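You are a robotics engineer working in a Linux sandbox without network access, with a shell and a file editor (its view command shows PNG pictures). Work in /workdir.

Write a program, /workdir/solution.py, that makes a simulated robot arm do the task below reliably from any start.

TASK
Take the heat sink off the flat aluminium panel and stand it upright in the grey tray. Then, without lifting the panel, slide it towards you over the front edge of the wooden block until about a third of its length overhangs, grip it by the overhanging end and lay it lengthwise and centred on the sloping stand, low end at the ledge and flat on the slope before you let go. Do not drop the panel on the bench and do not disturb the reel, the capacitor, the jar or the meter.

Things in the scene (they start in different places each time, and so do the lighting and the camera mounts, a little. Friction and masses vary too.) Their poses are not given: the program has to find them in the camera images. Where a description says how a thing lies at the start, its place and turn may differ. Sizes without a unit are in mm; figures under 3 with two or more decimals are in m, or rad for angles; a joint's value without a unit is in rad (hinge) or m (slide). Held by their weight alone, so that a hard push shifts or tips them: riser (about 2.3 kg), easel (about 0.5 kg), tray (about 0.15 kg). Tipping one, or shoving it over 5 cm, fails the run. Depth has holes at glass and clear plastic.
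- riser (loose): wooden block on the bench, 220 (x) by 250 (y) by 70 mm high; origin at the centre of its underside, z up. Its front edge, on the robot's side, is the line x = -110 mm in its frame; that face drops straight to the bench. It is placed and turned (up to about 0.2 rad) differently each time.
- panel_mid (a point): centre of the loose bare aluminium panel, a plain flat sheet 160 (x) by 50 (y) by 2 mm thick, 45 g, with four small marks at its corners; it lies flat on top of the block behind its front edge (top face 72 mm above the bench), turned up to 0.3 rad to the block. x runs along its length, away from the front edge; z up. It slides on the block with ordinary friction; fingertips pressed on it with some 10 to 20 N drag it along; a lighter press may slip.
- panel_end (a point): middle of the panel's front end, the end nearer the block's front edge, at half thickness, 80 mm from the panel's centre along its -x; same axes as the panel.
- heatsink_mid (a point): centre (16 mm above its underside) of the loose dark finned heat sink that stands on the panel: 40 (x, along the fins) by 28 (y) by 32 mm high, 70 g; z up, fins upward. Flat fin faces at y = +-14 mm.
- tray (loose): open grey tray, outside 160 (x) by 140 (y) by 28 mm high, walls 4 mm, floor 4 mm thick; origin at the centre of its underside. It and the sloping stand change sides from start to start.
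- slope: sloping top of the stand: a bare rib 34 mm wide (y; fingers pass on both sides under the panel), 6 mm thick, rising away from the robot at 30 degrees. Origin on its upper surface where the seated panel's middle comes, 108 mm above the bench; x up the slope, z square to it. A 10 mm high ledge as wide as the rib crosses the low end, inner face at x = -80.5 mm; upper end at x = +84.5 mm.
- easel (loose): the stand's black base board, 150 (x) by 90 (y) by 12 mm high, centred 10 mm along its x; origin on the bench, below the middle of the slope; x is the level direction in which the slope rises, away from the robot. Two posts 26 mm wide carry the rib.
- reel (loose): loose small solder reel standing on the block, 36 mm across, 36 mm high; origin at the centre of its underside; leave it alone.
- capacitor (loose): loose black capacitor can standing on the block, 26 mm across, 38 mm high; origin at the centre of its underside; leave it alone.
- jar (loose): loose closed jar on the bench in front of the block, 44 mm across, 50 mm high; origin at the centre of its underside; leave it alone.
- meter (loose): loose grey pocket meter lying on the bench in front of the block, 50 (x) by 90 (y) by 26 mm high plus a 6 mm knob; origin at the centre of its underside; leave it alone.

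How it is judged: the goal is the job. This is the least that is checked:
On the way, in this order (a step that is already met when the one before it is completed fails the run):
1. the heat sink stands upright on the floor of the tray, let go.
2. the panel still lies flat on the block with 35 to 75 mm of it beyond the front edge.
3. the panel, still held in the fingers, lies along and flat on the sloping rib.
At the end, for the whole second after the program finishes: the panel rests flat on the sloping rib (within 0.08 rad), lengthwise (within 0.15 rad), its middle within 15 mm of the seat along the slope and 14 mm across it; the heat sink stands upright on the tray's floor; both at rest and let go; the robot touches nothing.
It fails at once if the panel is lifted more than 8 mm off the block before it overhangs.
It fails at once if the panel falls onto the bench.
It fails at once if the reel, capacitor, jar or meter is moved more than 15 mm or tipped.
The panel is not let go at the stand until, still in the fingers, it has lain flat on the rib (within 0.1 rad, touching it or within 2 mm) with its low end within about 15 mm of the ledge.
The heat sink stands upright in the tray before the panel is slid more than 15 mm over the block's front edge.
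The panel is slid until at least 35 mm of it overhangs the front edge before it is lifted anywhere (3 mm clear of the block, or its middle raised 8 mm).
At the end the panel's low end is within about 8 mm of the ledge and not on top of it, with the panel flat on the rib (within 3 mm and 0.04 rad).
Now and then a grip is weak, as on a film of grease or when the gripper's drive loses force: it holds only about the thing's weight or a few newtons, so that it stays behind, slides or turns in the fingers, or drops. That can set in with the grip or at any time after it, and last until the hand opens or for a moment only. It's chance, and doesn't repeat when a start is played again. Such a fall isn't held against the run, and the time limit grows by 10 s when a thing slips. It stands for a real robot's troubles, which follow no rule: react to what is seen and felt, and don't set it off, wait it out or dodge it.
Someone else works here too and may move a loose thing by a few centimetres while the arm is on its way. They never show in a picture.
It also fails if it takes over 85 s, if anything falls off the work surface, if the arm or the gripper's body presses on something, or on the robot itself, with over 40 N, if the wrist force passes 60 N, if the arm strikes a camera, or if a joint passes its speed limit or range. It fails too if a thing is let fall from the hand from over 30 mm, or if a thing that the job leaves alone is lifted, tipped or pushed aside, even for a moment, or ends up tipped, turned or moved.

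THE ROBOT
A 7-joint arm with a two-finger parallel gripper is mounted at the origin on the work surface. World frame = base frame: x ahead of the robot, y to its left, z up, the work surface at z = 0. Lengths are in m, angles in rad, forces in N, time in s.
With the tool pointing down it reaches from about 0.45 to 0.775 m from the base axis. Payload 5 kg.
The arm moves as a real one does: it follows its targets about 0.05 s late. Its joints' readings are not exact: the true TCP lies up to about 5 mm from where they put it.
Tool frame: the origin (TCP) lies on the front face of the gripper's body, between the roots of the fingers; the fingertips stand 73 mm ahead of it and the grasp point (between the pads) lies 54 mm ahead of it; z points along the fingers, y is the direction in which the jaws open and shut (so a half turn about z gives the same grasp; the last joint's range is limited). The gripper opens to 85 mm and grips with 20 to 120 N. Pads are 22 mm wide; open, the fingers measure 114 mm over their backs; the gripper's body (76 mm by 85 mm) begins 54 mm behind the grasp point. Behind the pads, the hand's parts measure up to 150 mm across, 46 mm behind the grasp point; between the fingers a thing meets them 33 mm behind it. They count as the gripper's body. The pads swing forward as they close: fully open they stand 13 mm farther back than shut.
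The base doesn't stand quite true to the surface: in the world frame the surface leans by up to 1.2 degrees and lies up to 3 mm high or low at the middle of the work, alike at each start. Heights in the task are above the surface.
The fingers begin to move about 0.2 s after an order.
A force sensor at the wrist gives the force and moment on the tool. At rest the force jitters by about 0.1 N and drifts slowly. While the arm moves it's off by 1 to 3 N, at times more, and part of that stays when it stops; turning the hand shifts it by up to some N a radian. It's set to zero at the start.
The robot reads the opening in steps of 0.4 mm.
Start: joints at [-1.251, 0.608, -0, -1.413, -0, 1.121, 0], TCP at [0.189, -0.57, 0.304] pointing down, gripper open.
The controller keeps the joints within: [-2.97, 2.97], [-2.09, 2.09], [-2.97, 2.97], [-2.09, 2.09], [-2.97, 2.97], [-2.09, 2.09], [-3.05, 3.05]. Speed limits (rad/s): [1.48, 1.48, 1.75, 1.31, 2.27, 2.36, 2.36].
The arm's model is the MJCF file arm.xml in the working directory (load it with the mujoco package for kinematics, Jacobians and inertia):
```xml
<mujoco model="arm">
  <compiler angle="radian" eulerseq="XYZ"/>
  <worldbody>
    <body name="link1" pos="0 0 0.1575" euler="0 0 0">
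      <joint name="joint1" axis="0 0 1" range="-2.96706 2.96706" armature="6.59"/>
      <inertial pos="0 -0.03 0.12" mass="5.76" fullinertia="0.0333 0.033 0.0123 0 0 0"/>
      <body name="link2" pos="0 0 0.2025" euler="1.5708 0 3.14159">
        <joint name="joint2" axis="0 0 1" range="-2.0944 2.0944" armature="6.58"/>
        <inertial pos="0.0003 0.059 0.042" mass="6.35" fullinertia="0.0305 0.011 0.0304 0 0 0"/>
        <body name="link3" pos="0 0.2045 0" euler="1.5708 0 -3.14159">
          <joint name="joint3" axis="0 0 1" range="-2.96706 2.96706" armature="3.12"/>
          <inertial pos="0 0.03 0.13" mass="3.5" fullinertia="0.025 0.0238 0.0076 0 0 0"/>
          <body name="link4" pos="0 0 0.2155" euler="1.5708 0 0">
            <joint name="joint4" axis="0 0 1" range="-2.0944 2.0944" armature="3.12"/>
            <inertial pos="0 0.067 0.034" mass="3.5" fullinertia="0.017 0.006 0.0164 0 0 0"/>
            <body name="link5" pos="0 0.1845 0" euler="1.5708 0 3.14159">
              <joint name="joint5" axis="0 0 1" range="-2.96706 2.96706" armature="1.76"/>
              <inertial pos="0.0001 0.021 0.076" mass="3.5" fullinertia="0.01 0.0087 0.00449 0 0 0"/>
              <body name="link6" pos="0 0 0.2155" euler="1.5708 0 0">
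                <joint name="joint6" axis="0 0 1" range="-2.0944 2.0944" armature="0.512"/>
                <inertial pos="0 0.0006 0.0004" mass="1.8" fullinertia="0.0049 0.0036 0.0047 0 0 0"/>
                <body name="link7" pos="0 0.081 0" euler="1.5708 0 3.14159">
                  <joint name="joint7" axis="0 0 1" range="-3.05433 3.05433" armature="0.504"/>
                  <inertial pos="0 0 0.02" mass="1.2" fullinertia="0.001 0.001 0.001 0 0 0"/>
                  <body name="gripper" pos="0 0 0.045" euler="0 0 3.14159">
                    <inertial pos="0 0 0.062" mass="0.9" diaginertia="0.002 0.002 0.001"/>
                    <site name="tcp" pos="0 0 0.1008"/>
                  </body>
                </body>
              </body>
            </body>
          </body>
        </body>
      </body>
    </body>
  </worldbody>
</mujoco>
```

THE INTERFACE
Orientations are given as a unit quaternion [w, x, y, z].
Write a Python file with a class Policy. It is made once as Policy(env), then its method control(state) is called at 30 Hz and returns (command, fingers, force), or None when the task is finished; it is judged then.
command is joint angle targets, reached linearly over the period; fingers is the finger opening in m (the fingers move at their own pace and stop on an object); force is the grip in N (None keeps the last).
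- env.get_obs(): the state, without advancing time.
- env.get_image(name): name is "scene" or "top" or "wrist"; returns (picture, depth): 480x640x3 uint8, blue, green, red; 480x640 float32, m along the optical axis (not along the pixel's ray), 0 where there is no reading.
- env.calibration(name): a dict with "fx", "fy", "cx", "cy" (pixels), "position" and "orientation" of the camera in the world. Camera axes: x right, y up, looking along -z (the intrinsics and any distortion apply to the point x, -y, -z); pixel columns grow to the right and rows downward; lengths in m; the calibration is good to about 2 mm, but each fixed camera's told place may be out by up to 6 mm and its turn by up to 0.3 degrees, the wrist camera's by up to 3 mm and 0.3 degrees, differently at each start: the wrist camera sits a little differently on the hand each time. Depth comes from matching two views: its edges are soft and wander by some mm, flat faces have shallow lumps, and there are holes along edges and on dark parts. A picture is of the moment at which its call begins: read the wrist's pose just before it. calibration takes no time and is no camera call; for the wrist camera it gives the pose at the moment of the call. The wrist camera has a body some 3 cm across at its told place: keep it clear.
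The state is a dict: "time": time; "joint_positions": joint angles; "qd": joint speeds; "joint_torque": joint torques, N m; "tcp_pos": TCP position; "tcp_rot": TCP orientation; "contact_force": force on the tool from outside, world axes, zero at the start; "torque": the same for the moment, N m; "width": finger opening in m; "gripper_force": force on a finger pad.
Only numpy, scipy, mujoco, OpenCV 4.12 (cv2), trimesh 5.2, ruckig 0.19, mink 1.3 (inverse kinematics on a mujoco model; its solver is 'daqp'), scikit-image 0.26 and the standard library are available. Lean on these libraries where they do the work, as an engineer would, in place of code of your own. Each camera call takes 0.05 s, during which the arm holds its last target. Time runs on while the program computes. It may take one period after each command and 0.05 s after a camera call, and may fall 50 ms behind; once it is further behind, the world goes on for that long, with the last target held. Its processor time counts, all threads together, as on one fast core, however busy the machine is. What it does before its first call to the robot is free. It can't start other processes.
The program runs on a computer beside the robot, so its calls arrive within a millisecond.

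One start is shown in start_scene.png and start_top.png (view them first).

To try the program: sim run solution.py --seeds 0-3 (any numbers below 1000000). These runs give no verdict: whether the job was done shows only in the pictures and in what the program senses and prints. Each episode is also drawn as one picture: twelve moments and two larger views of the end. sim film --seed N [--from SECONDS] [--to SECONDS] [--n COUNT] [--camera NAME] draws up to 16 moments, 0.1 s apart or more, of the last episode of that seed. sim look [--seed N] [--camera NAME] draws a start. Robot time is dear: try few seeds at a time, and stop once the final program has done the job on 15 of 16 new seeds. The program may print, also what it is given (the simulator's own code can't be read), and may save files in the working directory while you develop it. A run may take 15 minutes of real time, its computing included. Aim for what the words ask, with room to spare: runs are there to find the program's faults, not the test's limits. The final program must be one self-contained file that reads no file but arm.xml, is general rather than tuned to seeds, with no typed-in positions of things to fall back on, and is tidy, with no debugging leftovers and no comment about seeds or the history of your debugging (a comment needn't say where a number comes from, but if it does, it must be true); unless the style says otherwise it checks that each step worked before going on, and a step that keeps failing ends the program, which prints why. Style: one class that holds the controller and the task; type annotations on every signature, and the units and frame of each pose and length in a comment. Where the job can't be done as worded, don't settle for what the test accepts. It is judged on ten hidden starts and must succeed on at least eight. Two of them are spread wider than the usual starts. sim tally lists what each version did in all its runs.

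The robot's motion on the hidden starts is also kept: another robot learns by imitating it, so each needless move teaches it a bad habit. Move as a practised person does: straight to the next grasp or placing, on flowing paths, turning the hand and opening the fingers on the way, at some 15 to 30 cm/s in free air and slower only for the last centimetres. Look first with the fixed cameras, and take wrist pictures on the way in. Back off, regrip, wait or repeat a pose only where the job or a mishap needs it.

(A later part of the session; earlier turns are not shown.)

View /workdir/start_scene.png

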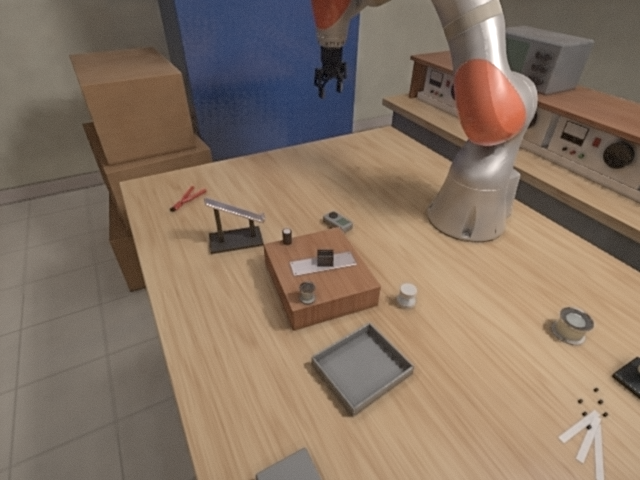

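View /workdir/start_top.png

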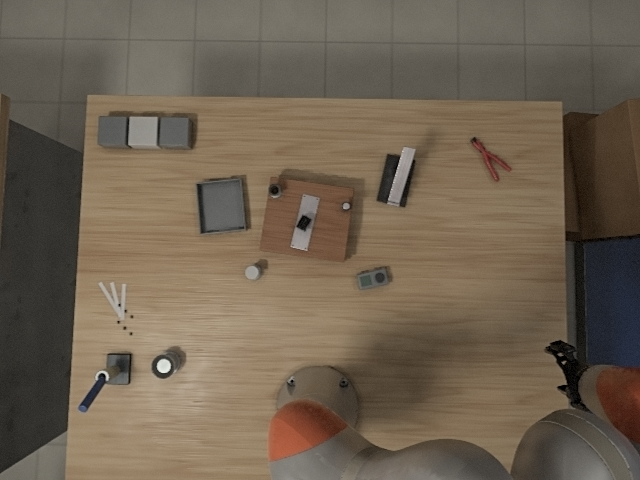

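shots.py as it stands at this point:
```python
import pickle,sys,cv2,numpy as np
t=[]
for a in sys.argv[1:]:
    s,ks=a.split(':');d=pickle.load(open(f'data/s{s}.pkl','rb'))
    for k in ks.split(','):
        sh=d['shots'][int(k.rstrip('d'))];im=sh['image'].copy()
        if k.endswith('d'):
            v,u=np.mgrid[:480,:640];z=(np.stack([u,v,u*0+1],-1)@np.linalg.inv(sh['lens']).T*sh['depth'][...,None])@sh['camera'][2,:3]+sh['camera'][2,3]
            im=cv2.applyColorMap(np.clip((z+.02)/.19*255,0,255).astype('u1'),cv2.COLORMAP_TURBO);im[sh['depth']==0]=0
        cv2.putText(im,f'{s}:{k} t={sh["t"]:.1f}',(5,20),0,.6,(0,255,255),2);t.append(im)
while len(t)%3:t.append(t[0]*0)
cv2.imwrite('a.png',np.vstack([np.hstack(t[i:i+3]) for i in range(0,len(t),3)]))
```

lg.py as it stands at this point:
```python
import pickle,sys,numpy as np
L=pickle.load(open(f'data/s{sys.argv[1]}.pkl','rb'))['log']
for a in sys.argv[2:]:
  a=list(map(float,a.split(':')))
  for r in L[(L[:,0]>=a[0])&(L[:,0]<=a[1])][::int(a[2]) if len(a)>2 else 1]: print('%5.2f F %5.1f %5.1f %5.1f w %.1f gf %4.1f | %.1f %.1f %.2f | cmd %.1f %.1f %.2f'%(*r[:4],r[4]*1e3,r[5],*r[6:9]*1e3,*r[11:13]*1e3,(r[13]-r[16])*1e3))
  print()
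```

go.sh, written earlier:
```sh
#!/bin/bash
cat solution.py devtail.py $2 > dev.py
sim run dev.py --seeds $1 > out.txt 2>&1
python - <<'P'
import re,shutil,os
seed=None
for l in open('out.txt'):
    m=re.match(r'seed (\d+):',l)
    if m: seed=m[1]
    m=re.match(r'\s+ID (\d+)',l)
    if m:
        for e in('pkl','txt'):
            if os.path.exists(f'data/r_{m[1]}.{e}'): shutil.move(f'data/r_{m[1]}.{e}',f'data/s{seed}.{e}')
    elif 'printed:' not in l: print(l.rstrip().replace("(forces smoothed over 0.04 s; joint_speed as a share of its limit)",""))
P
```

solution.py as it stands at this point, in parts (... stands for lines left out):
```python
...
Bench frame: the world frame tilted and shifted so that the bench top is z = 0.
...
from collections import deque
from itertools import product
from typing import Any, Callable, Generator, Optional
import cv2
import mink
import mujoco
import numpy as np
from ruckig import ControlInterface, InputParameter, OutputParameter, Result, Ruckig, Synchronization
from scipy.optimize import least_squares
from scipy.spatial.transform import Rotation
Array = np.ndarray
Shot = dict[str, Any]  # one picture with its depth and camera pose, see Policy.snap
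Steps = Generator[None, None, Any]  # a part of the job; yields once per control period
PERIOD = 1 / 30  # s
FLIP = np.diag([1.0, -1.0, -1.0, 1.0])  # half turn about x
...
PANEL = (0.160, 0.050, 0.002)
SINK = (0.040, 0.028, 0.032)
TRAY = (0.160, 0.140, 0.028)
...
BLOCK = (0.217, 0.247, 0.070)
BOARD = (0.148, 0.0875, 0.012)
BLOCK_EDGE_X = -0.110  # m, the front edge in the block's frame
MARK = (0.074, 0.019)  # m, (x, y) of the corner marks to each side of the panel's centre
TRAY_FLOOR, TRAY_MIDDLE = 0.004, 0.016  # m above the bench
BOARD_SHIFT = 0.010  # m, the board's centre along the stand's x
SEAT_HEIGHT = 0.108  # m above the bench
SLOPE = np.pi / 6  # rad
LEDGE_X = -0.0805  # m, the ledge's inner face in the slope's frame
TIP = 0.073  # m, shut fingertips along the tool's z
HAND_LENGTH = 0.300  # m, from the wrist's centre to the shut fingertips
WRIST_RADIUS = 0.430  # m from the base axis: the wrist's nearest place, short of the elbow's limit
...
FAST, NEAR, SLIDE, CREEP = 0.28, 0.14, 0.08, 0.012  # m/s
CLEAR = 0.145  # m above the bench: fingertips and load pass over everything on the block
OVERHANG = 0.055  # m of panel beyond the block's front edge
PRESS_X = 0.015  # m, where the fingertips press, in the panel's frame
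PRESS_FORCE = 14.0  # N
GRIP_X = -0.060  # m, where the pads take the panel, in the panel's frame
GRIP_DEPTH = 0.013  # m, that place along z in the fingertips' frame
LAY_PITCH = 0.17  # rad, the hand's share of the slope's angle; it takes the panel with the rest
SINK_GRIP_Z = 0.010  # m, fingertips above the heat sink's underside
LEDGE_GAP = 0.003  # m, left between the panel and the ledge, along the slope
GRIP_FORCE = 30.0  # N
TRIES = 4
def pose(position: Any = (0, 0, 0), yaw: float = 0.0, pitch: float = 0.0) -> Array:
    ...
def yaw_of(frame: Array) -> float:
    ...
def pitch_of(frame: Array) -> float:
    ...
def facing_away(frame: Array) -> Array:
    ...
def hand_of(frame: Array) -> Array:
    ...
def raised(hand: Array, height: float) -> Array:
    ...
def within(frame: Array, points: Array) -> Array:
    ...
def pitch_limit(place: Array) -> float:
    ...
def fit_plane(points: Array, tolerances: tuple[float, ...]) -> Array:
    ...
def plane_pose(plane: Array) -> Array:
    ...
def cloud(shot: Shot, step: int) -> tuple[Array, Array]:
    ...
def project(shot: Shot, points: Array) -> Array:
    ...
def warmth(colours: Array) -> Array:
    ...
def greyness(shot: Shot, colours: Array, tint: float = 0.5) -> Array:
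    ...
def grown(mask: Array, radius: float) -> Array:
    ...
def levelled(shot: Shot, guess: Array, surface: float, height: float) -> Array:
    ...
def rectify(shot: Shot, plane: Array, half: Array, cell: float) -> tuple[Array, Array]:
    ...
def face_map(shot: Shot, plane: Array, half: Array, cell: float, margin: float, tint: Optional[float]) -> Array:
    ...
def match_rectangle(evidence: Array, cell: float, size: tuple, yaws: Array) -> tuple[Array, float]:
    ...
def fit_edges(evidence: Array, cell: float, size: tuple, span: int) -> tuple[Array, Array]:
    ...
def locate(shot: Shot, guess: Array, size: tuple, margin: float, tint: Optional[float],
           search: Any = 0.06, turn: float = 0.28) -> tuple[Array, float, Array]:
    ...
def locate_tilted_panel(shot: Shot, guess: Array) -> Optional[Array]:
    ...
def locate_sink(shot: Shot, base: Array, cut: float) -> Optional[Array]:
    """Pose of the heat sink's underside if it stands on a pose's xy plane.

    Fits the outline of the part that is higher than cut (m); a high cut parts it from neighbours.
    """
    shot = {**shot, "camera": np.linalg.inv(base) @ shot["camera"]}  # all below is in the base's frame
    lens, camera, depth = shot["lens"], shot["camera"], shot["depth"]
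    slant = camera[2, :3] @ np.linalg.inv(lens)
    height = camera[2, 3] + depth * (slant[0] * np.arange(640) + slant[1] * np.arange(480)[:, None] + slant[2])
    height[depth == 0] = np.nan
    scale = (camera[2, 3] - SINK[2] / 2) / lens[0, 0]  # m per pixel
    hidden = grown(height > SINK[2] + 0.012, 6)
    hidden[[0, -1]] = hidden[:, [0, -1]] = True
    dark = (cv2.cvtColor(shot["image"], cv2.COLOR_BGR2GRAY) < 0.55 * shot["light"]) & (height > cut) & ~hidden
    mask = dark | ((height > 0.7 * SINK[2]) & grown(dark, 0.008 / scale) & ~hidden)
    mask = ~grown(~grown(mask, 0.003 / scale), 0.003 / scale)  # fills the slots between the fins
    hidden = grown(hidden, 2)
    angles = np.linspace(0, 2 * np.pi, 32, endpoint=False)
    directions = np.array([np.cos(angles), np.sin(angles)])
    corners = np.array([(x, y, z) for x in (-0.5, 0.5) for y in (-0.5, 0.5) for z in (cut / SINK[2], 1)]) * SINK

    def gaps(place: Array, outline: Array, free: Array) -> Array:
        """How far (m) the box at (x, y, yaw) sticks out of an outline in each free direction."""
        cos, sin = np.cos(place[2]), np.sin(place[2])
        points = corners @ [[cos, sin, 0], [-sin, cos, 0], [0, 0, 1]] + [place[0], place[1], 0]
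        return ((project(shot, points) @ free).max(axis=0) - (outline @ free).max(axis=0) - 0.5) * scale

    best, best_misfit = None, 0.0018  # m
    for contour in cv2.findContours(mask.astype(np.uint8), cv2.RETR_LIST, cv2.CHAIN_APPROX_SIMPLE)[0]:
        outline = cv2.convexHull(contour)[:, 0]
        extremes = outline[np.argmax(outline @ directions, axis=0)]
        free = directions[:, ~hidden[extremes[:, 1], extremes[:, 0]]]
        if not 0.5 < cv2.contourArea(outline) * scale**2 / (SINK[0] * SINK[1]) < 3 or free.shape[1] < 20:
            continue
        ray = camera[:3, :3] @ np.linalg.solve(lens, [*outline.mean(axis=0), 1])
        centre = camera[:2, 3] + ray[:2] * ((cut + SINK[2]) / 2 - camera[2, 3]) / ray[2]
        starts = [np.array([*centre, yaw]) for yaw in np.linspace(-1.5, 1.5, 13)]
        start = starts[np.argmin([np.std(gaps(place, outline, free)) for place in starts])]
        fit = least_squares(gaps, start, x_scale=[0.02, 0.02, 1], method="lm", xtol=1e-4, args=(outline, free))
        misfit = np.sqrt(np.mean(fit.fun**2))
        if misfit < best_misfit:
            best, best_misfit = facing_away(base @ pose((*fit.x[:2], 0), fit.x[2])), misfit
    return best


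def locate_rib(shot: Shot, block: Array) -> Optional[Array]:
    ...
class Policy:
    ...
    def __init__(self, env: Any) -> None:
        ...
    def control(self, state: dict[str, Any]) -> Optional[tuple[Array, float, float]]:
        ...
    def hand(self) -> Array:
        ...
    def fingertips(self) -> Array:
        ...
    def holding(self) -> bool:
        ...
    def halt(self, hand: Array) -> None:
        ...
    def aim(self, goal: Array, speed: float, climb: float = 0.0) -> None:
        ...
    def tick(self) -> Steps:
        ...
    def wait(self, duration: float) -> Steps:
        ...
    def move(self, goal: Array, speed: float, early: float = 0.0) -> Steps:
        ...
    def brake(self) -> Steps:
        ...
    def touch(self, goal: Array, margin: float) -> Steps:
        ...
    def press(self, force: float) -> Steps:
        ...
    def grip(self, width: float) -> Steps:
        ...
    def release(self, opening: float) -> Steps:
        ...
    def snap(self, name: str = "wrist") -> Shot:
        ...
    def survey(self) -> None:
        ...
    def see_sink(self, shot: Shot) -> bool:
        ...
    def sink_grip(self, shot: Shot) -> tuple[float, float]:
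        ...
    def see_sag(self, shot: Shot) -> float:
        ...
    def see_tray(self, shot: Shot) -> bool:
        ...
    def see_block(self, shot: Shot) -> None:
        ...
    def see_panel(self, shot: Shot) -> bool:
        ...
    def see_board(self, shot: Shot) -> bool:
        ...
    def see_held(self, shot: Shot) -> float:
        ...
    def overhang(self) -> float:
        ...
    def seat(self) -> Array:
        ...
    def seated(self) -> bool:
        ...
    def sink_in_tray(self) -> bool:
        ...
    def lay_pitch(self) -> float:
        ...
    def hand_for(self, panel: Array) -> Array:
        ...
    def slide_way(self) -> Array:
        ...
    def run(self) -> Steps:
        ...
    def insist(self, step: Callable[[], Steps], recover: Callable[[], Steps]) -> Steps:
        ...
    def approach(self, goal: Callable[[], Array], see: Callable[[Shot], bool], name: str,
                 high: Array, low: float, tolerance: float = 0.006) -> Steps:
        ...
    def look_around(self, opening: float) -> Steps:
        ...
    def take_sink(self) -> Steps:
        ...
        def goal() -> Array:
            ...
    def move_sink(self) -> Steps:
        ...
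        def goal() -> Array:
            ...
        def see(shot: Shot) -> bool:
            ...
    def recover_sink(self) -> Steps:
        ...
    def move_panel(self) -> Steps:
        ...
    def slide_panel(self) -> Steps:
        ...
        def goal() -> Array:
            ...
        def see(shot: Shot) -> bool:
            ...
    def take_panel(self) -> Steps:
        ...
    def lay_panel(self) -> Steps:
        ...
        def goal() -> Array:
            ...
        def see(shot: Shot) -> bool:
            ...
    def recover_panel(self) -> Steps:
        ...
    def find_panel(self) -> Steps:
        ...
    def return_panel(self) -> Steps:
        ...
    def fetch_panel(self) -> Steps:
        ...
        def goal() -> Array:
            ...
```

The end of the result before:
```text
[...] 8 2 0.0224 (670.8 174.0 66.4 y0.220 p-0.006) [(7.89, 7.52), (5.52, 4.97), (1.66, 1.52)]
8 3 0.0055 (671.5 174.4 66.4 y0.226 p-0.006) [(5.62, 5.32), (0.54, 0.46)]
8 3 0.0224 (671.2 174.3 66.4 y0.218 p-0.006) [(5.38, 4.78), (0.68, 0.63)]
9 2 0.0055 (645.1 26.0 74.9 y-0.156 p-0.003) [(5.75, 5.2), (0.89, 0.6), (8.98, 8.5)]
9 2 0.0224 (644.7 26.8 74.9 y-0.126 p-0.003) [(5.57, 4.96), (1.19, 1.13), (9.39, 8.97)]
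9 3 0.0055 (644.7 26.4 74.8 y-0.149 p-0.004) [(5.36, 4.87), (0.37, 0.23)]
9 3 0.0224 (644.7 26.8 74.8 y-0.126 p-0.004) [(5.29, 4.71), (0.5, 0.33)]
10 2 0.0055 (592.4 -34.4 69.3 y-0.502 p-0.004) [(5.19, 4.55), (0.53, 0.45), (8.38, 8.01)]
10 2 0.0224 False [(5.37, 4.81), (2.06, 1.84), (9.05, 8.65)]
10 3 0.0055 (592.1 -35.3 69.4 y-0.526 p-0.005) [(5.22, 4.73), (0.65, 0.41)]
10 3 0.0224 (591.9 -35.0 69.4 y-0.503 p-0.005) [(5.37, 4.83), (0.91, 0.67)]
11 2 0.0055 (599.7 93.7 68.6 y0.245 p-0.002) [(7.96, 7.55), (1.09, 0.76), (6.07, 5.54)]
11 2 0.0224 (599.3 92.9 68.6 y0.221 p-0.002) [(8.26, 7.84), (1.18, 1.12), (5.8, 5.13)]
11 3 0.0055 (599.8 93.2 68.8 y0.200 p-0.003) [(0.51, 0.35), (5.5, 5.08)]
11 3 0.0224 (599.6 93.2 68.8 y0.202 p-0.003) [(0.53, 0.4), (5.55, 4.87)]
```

```bash
cd /workdir; sed -i 's/None, 0.0018  # m/None, 0.0025  # m/' solution.py
(cat inj.py; echo "PLAN={'384196':(.028,.9,.15,.031),'395589':(.028,1.3,.15,.031),'408613':(.028,1.2,.15,.031),'385230':(.028,1.7,.15,.031),'394207':(.05,0.1,9,.0499),'421358':(.05,1.1,9,.0499)}") > i1.py; ./go.sh 1-6 i1.py | grep -v drawn;  sed -n '/>> take_panel/,$p' data/s5.txt | cut -c1-170;  sed -n '/>> take_panel/,$p' data/s6.txt | cut -c1-170; python shots.py 1:5 2:4 3:4 4:4,5 6:12
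```

View /workdir/a.png

```text
seed 1: ran (25.69 s, 0.16 s of it while the program computed)
  peaks : {'wrist_N': 14.96, 'joint_speed': 0.52}
    At 5.5 s: the load slipped out of the fingers
seed 2: ran (24.58 s, 0.08 s of it while the program computed)
  peaks : {'wrist_N': 20.33, 'joint_speed': 0.43}; upsets: ['tray was moved 19 mm at 9.5 s']
    At 4.9 s: the load slipped out of the fingers
seed 3: ran (9.78 s, 0.1 s of it while the program computed)
  peaks : {'wrist_N': 4.95, 'joint_speed': 0.55}; upsets: ['tray was moved 25 mm at 5.5 s']
    At 5.9 s: the load slipped out of the fingers
    At 7.6 s: no upright heat sink is in sight
    At 8.0 s: no upright heat sink is in sight
    At 8.4 s: no upright heat sink is in sight
    Stopped at 8.5 s: g failed 4 times
seed 4: ran (9.97 s, 0.11 s of it while the program computed)
  peaks : {'wrist_N': 5.61, 'joint_speed': 0.41}
    At 6.4 s: the load slipped out of the fingers
    At 7.8 s: no upright heat sink is in sight
    At 8.2 s: no upright heat sink is in sight
    At 8.6 s: no upright heat sink is in sight
    Stopped at 8.7 s: g failed 4 times
seed 5: ran (25.64 s, 0.07 s of it while the program computed)
  peaks : {'wrist_N': 17.82, 'joint_speed': 0.63}
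    At 17.3 s: the panel turns in the fingers
    At 20.3 s: felt no surface where one was expected
    At 22.7 s: felt no surface where one was expected
    At 23.8 s: the panel turns in the fingers
    Stopped at 24.3 s: g failed 4 times
seed 6: ran (32.33 s, 0.08 s of it while the program computed)
  peaks : {'wrist_N': 18.26, 'joint_speed': 0.43}
    At 17.9 s: the panel turns in the fingers
    At 25.7 s: felt no surface where one was expected
    At 26.6 s: the load slipped out of the fingers
    At 30.8 s: the panel is not in sight
    Stopped at 31.0 s: g failed 4 times
6 run
15.21 >> take_panel
15.94 #10 see_panel True (602.3 36.9 68.5 y-0.144 p-0.003) d[-0.4  0.  -0.2] sc 0.76 seen [ 41. 255.] 16ms OH 54.4 
15.94 #10 see_block None (685.1 18.2 66.3 y-0.081 p-0.002) d[-0.6 -0.1 -0.7] sc 0.24 seen [61. 20.] 13ms  
16.82 << grip None w 48.5 gf 31.3 F [-0.1 -0.7  1.6] z 57.1 
17.26 #11 see_held 0.3161 (60.0 -0.9 14.5 y-0.001 p0.038) d[  3.5  -0.8 -18.8] sc 0.60 seen [ 38. 167.] 11ms  vs seat (94.4 -268.3 -81.5 y0.111 p-0.762)
17.26 >> brake
17.64 << brake None w 50.0 gf 1.8 F [-0.5 -0.5  0.2] z 122.1 
17.64 >> recover_panel
17.64 #12 see_held 0.6357 (58.0 -0.9 -4.4 y-0.007 p-0.282) d[ -2.   -0.  -18.9] sc 0.66 seen [ 34. 175.] 11ms  vs seat (98.7 -269.1 -62.8 y0.107 p-1.008)
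17.64 >> return_panel
20.26 >> brake
20.29 << brake None w 50.0 gf 1.8 F [-0.9 -0.6  0.5] z 46.8 
20.29 >> recover_panel
20.29 #13 see_held 0.3572 (60.0 -1.1 12.3 y-0.002 p-0.004) d[ 2.1 -0.2 16.7] sc 0.60 seen [ 37. 165.] 11ms  vs seat (88.4 -267.6 -92.4 y0.118 p-0.244)
20.29 >> return_panel
22.71 >> brake
22.74 << brake None w 50.0 gf 1.8 F [-0.4 -0.5  0.7] z 46.2 
22.74 >> recover_panel
22.74 #14 see_held 0.0809 (57.9 -1.1 28.9 y0.001 p0.273) d[-2.1  0.  16.6] sc 0.61 seen [ 41. 165.] 15ms  vs seat (88.7 -267.4 -92.6 y0.116 p-0.246)
22.74 #15 see_board False (566.2 326.0 12.0 y-0.287 p0.000) d[0. 0. 0.] sc 0.00 seen [0. 0.] 11ms  
22.74 #16 see_board True (563.4 324.0 6.7 y-0.290 p0.001) d[-2.8 -2.1 -5.3] sc 0.44 seen [ 56. 136.] 11ms  
22.74 << recover_panel None w 50.0 gf 1.8 F [-0.4 -0.5  0.7] z 46.2 
22.74 >> move_panel
22.74 >> lay_panel
23.76 #17 see_held 0.711 (56.7 -1.0 -8.0 y-0.010 p-0.357) d[ -1.1   0.1 -37. ] sc 0.68 seen [ 30. 183.] 12ms  vs seat (45.7 -130.9 -48.0 y0.043 p-0.748)
23.76 >> brake
24.34 << brake None w 50.0 gf 1.9 F [-0.7  0.2 -0.4] z 109.4 
14.82 >> take_panel
15.55 #10 see_panel True (493.5 93.7 71.7 y-0.315 p-0.007) d[ 0.3 -0.1  0.2] sc 0.77 seen [ 27. 259.] 11ms OH 53.7 
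15.55 #10 see_block None (579.7 80.2 69.5 y-0.041 p-0.007) d[0. 0. 0.] sc 0.24 seen [30. 22.] 17ms  
16.47 << grip None w 48.5 gf 31.4 F [-1.1 -0.4  1.8] z 57.5 
16.90 #11 see_held 0.0051 (55.2 -0.4 35.2 y0.011 p0.349) d[-0.2 -0.3 -0.9] sc 0.61 seen [ 31. 169.] 11ms  vs seat (-10.2 -322.1 3.5 y-0.182 p-0.450)
16.90 << take_panel None w 48.5 gf 31.2 F [-0.5  0.6  0.9] z 90.7 
16.90 >> lay_panel
17.85 #12 see_held 0.919 (50.6 -0.8 -18.2 y-0.013 p-0.565) d[ -4.6  -0.4 -53.4] sc 0.78 seen [ 36. 221.] 12ms  vs seat (-10.7 -151.0 0.2 y-0.113 p-1.092)
17.85 >> brake
18.43 << brake None w 50.0 gf 4.3 F [-1.5 -1.4 -0.1] z 125.3 
18.43 >> recover_panel
18.43 #13 see_held 1.796 (8.4 -0.8 -45.9 y-0.026 p-1.442) d[-42.2   0.  -27.7] sc 0.12 seen [ 0. 29.] 11ms  vs seat (-53.8 -60.4 -4.3 y-0.077 p-1.878)
18.43 >> return_panel
19.48 #14 see_held 1.822 (6.9 -0.8 -46.1 y-0.026 p-1.468) d[-1.5  0.  -0.2] sc 0.04 seen [ 0. 13.] 8ms  vs seat (-1.0 -60.0 91.0 y-0.077 p-1.917)
25.73 >> brake
25.77 << brake None w 50.0 gf 0.1 F [-0.9 -0.1  0.3] z 48.4 
25.77 >> recover_panel
25.77 #15 see_held -0.0526 (55.2 -8.5 28.6 y-0.039 p0.406) d[48.4 -7.7 74.7] sc 0.62 seen [ 27. 180.] 11ms  vs seat (-28.8 -328.4 -18.1 y-0.294 p-0.028)
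25.77 #16 see_board False (543.5 412.3 12.0 y-0.101 p0.000) d[0. 0. 0.] sc 0.00 seen [0. 0.] 15ms  
25.77 #17 see_board True (538.0 413.8 14.4 y-0.090 p0.000) d[-5.5  1.5  2.4] sc 0.40 seen [ 23. 120.] 15ms  
25.77 << recover_panel None w 50.0 gf 0.1 F [-0.9 -0.1  0.3] z 48.4 
25.77 >> move_panel
25.77 >> lay_panel
26.65 >> brake
27.18 << brake None w 0.0 gf 0.0 F [-0.7  0.4  0.2] z 106.8 
27.18 >> recover_panel
27.18 >> find_panel
27.68 #18 see_panel False (493.5 93.7 71.7 y-0.315 p-0.007) d[0. 0. 0.] sc 0.03 seen [0. 0.] 12ms OH 53.7 
27.68 >> look_around
29.10 << look_around None w 67.1 gf 0.0 F [-0.7 -0.1  0. ] z 220.0 
29.10 #19 see_board True (540.6 416.7 12.2 y-0.096 p-0.008) d[ 2.6  2.9 -2.3] sc 0.51 seen [ 39. 143.] 15ms  
29.10 #19 see_panel True (527.0 417.5 105.7 y-0.207 p0.512) d[-5.6  0.5 -5.5] sc 0.56 seen [ 0. 69.] 12ms OH 25.0 vs seat (-7.6 -0.1 -2.0 y-0.122 p0.001)
29.10 << find_panel None w 67.1 gf 0.0 F [-0.7 -0.1  0. ] z 220.0 
29.10 << recover_panel None w 67.1 gf 0.0 F [-0.7 -0.1  0. ] z 220.0 
29.10 >> move_panel
29.10 >> take_panel
30.02 #20 see_panel True (525.5 409.7 104.1 y-0.090 p0.518) d[-1.5 -7.8 -1.7] sc 0.44 seen [  1. 100.] 8ms OH 27.1 vs seat (-9.0 -8.0 -3.1 y0.012 p0.003)
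30.43 #21 see_panel True (527.1 425.7 104.0 y-0.092 p0.516) d[ 1.6 15.9 -0.1] sc 0.41 seen [  0. 118.] 11ms OH 26.3 vs seat (-9.0 8.0 -3.2 y0.004 p0.001)
30.75 #22 see_panel False (527.1 425.7 104.0 y-0.092 p0.516) d[0. 0. 0.] sc 0.44 seen [ 1. 28.] 10ms OH 26.3 vs seat (-9.0 8.0 -3.2 y0.004 p0.001)
30.75 >> brake
31.03 << brake None w 67.1 gf 0.0 F [-1.   0.4 -0.1] z 95.4
```

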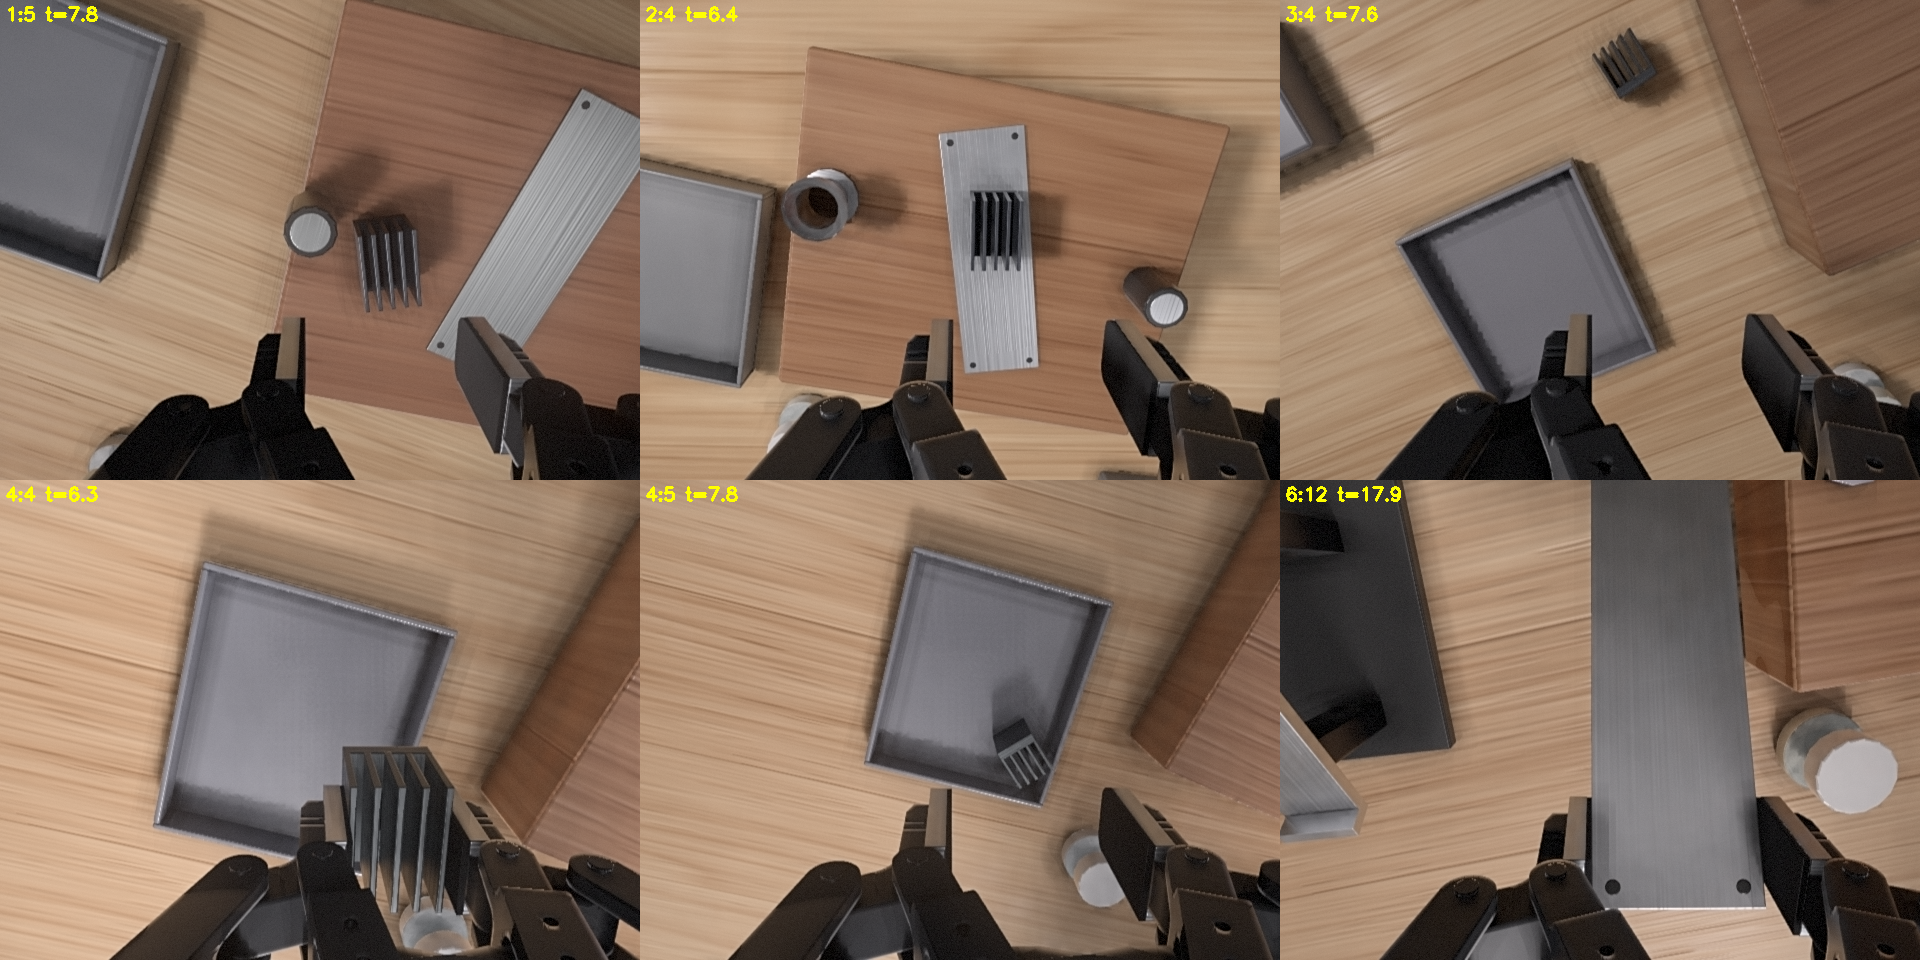

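```bash
cd /workdir; python lg.py 2 4.2:5.2; for s in 1 3 4; do cp data/s$s.pkl data/s90$s.pkl; done; python - <<'E'
exec(open('off.py').read())
_ls=least_squares
def least_squares(*a,**k):
    r=_ls(*a,**k);o.append(round(float(np.sqrt(np.mean(r.fun**2))*1000),2));return r
def stripes(sh,T,box,x,h):
    im=rectify(sh,T@pose((x,0,box[2])),np.array([h,.012]),.0005)[0].mean(axis=(1,2));y=np.arange(len(im))*.0005
    return round(abs(np.mean((im/im.mean()-1)*np.exp(2j*np.pi*y/.0066)))*2,2)
for s,k,z in((903,4,0),(904,5,0),(901,4,.07),(2,4,.07),(7,2,.07),(8,2,.07),(9,2,.07),(10,2,.07),(11,2,.07),(7,6,0),(8,6,0),(11,6,0)):
    p,sh=load(s,k)
    for box in((.04,.028,.032),(.032,.028,.04),(.03,.04,.03)):
        SINK=box
        for cut in(.0055,.022):
            o=[];r=locate_sink(sh,levelled(sh,pose(sh['tips'][:3,3]),z,.002),cut)
            if r is not None:
                P=within(r,cloud(sh,2)[0]);P=P[(abs(P[:,:2])<.012).all(1)&(P[:,2]<.05)]
                print(s,k,box,cut,_f(r),o,'top %.1f'%(np.percentile(P[:,2],90)*1000),[stripes(sh,r,box,x,h) for x,h in((0,.008),(-.014,.001),(.014,.001))]);break
        else:print(s,k,box,o)
E
```

```text
 4.22 F  -0.0   0.6  -0.5 w 48.1 gf  0.0 | 638.2 30.0 81.93 | cmd 638.3 30.1 81.98
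 4.25 F  -0.2   0.4  -0.3 w 44.3 gf  0.0 | 638.2 30.1 81.86 | cmd 638.3 30.1 81.98
 4.28 F   0.0   0.5   0.2 w 39.8 gf  0.0 | 638.2 30.1 81.89 | cmd 638.3 30.1 81.98
 4.32 F  -0.2   0.6   0.3 w 34.9 gf  0.0 | 638.2 30.1 81.93 | cmd 638.3 30.1 81.98
 4.35 F  -0.1   0.4   0.1 w 29.6 gf  0.0 | 638.3 30.1 81.96 | cmd 638.3 30.1 81.98
 4.38 F   1.1   0.8   2.0 w 27.3 gf 30.3 | 638.4 30.1 82.09 | cmd 638.3 30.1 81.98
 4.42 F   0.4   0.3   3.3 w 27.3 gf 30.7 | 638.4 30.1 82.08 | cmd 638.3 30.1 81.98
 4.45 F   0.1   0.5   2.6 w 27.3 gf 30.6 | 638.4 30.1 82.08 | cmd 638.3 30.1 81.98
 4.48 F  -0.0   0.5   2.5 w 27.3 gf 30.6 | 638.4 30.1 82.08 | cmd 638.3 30.1 82.01
 4.52 F   0.2   0.4   2.2 w 27.3 gf 30.6 | 638.3 30.1 82.08 | cmd 638.3 30.1 82.23
 4.55 F   0.4   0.4  -0.0 w 27.3 gf 30.4 | 638.3 30.1 82.11 | cmd 638.3 30.1 82.82
 4.58 F   0.0   0.5  -0.9 w 27.3 gf 30.3 | 638.3 30.1 82.22 | cmd 638.3 30.1 83.96
 4.62 F   0.2   0.2  -1.3 w 27.3 gf 30.3 | 638.2 30.1 82.62 | cmd 638.3 30.1 85.83
 4.65 F   0.2   0.1  -1.9 w 27.7 gf  9.9 | 638.1 30.0 83.52 | cmd 638.3 30.1 88.47
 4.68 F  -0.2   0.1  -1.4 w 28.0 gf  3.0 | 638.1 30.0 85.08 | cmd 638.3 30.1 91.89
 4.72 F   0.4  -0.1  -1.3 w 28.0 gf  2.6 | 638.1 30.0 87.39 | cmd 638.3 30.1 96.09
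 4.75 F   0.2   0.3  -1.9 w 28.0 gf  2.3 | 638.1 30.0 90.49 | cmd 638.3 30.1 100.96
 4.78 F   0.2   0.5  -1.8 w 28.0 gf  2.0 | 638.1 30.1 94.37 | cmd 638.3 30.1 106.33
 4.82 F   0.5   1.3  -1.5 w 28.0 gf  1.6 | 638.1 30.1 98.97 | cmd 638.3 30.1 112.02
 4.85 F   0.2   1.1  -1.5 w 28.0 gf  0.7 | 638.1 30.1 104.15 | cmd 638.3 30.1 117.83
 4.88 F   0.6  -0.1  -0.0 w 25.0 gf  0.0 | 638.1 30.1 109.72 | cmd 638.3 30.1 123.58
 4.92 F  -0.1  -0.2  -0.6 w 19.7 gf  0.0 | 638.2 30.1 115.51 | cmd 638.3 30.1 129.09
 4.95 F  -0.1   0.4  -0.3 w 14.0 gf  0.0 | 638.2 30.1 121.32 | cmd 638.3 30.1 134.17
 4.98 F  -0.2  -0.1  -0.9 w 8.7 gf  0.0 | 638.3 30.1 126.95 | cmd 638.3 30.1 138.63
 5.02 F  -0.5   0.4   0.4 w 3.4 gf  0.0 | 638.3 30.1 132.22 | cmd 638.3 30.1 142.34
 5.05 F  -0.7   0.4   1.1 w 0.4 gf  0.0 | 638.4 30.1 136.95 | cmd 638.3 30.1 145.27
 5.08 F   0.2   0.3   0.6 w 0.0 gf  0.0 | 638.4 30.1 140.99 | cmd 638.3 30.1 147.43
 5.12 F  -0.1  -0.3   1.1 w 0.0 gf  0.0 | 638.4 30.1 144.27 | cmd 638.3 30.1 148.82
 5.15 F  -0.4  -0.1   1.3 w 0.0 gf  0.0 | 638.5 30.1 146.74 | cmd 638.3 30.1 149.59
 5.18 F  -0.0   0.1   0.9 w 0.0 gf  0.0 | 638.5 30.1 148.44 | cmd 638.3 30.1 149.92

903 4 (0.04, 0.028, 0.032) [4.03]
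903 4 (0.032, 0.028, 0.04) 0.0055 (739.0 209.4 1.3 y0.215 p-0.005) [10.8, 1.11] top 33.6 [np.float64(0.23), np.float64(0.01), np.float64(0.25)]
903 4 (0.03, 0.04, 0.03) [4.31]
904 5 (0.04, 0.028, 0.032) []
904 5 (0.032, 0.028, 0.04) [7.86]
904 5 (0.03, 0.04, 0.03) []
901 4 (0.04, 0.028, 0.032) 0.0055 (657.8 36.0 74.3 y0.485 p-0.006) [1.03, 7.9] top 26.3 [np.float64(0.52), np.float64(0.1), np.float64(0.61)]
901 4 (0.032, 0.028, 0.04) 0.0055 (659.4 38.0 74.3 y0.466 p-0.006) [1.0, 6.58] top 26.2 [np.float64(0.44), np.float64(0.13), np.float64(0.54)]
901 4 (0.03, 0.04, 0.03) 0.0055 (657.4 35.5 74.3 y-1.077 p-0.004) [1.21, 8.24] top 26.3 [np.float64(0.03), np.float64(0.01), np.float64(0.03)]
2 4 (0.04, 0.028, 0.032) 0.0055 (636.8 29.0 71.9 y-0.003 p-0.005) [7.5, 0.44, 5.65] top 26.6 [np.float64(0.91), np.float64(0.27), np.float64(0.95)]
2 4 (0.032, 0.028, 0.04) 0.0055 (638.4 29.5 71.9 y-0.023 p-0.005) [6.9, 1.43, 4.22] top 26.7 [np.float64(0.87), np.float64(0.29), np.float64(0.9)]
2 4 (0.03, 0.04, 0.03) 0.0055 (636.4 28.8 71.9 y-1.565 p0.002) [7.67, 0.75, 5.94] top 26.5 [np.float64(0.08), np.float64(0.01), np.float64(0.02)]
7 2 (0.04, 0.028, 0.032) 0.0055 (595.9 139.7 67.6 y0.035 p-0.007) [5.5, 0.78] top 27.5 [np.float64(0.63), np.float64(0.22), np.float64(0.5)]
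7 2 (0.032, 0.028, 0.04) 0.0055 (597.5 139.5 67.6 y0.041 p-0.007) [4.47, 1.15] top 27.4 [np.float64(0.6), np.float64(0.23), np.float64(0.49)]
7 2 (0.03, 0.04, 0.03) 0.0055 (595.5 139.8 67.7 y-1.539 p-0.002) [5.34, 1.15] top 27.6 [np.float64(0.04), np.float64(0.0), np.float64(0.03)]
8 2 (0.04, 0.028, 0.032) 0.0055 (671.3 174.6 66.4 y0.247 p-0.006) [7.69, 5.93, 1.16] top 24.7 [np.float64(0.92), np.float64(0.29), np.float64(0.99)]
8 2 (0.032, 0.028, 0.04) 0.0055 (672.7 175.0 66.4 y0.250 p-0.006) [7.42, 5.16, 0.89] top 24.8 [np.float64(0.78), np.float64(0.27), np.float64(0.87)]
8 2 (0.03, 0.04, 0.03) 0.0055 (670.8 174.4 66.4 y-1.334 p-0.003) [7.82, 6.12, 1.41] top 24.6 [np.float64(0.07), np.float64(0.01), np.float64(0.01)]
9 2 (0.04, 0.028, 0.032) 0.0055 (645.1 26.0 74.9 y-0.156 p-0.003) [5.75, 0.89, 8.98] top 26.5 [np.float64(0.37), np.float64(0.17), np.float64(0.37)]
9 2 (0.032, 0.028, 0.04) 0.0055 (647.0 26.1 74.9 y-0.155 p-0.003) [4.9, 1.09, 7.98] top 26.2 [np.float64(0.34), np.float64(0.15), np.float64(0.35)]
9 2 (0.03, 0.04, 0.03) 0.0055 (644.6 26.1 74.9 y1.425 p-0.000) [5.88, 1.1, 9.21] top 26.6 [np.float64(0.1), np.float64(0.02), np.float64(0.07)]
10 2 (0.04, 0.028, 0.032) 0.0055 (592.4 -34.4 69.3 y-0.502 p-0.004) [5.19, 0.53, 8.38] top 26.5 [np.float64(0.39), np.float64(0.36), np.float64(0.64)]
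10 2 (0.032, 0.028, 0.04) 0.0055 (594.9 -35.4 69.3 y-0.503 p-0.004) [4.54, 1.18, 7.3] top 26.7 [np.float64(0.38), np.float64(0.36), np.float64(0.66)]
10 2 (0.03, 0.04, 0.03) 0.0055 (592.0 -34.0 69.3 y1.061 p0.002) [5.28, 0.8, 8.65] top 26.6 [np.float64(0.13), np.float64(0.02), np.float64(0.01)]
11 2 (0.04, 0.028, 0.032) 0.0055 (599.7 93.7 68.6 y0.245 p-0.002) [7.96, 1.09, 6.07] top 25.7 [np.float64(0.37), np.float64(0.12), np.float64(0.47)]
11 2 (0.032, 0.028, 0.04) 0.0055 (602.5 94.7 68.6 y0.240 p-0.002) [7.27, 1.02, 5.3] top 26.1 [np.float64(0.34), np.float64(0.12), np.float64(0.39)]
11 2 (0.03, 0.04, 0.03) 0.0055 (599.1 93.5 68.6 y-1.332 p-0.000) [8.12, 1.28, 6.26] top 25.6 [np.float64(0.08), np.float64(0.04), np.float64(0.02)]
7 6 (0.04, 0.028, 0.032) 0.0055 (476.8 422.6 -2.5 y-0.000 p-0.008) [0.87] top 30.0 [np.float64(0.43), np.float64(0.23), np.float64(0.41)]
7 6 (0.032, 0.028, 0.04) 0.0055 (478.6 423.2 -2.6 y-0.015 p-0.008) [2.16] top 30.0 [np.float64(0.41), np.float64(0.19), np.float64(0.42)]
7 6 (0.03, 0.04, 0.03) 0.0055 (476.4 422.5 -2.5 y-1.521 p0.000) [0.86] top 29.9 [np.float64(0.01), np.float64(0.0), np.float64(0.01)]
8 6 (0.04, 0.028, 0.032) 0.0055 (513.4 -215.6 -3.5 y0.235 p-0.004) [0.59] top 29.6 [np.float64(0.86), np.float64(0.37), np.float64(0.8)]
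8 6 (0.032, 0.028, 0.04) 0.0055 (515.1 -214.6 -3.5 y0.246 p-0.004) [1.6] top 29.6 [np.float64(0.83), np.float64(0.25), np.float64(0.79)]
8 6 (0.03, 0.04, 0.03) 0.0055 (513.0 -215.8 -3.5 y-1.334 p-0.003) [0.67] top 29.6 [np.float64(0.06), np.float64(0.02), np.float64(0.02)]
11 6 (0.04, 0.028, 0.032) 0.0055 (547.3 -380.2 -2.1 y0.169 p0.001) [0.56] top 30.8 [np.float64(0.55), np.float64(0.42), np.float64(0.55)]
11 6 (0.032, 0.028, 0.04) 0.0055 (549.1 -379.1 -2.1 y0.212 p0.001) [1.79] top 30.6 [np.float64(0.49), np.float64(0.29), np.float64(0.5)]
11 6 (0.03, 0.04, 0.03) 0.0055 (546.8 -380.3 -2.1 y-1.397 p-0.001) [0.62] top 30.8 [np.float64(0.01), np.float64(0.01), np.float64(0.0)]
```

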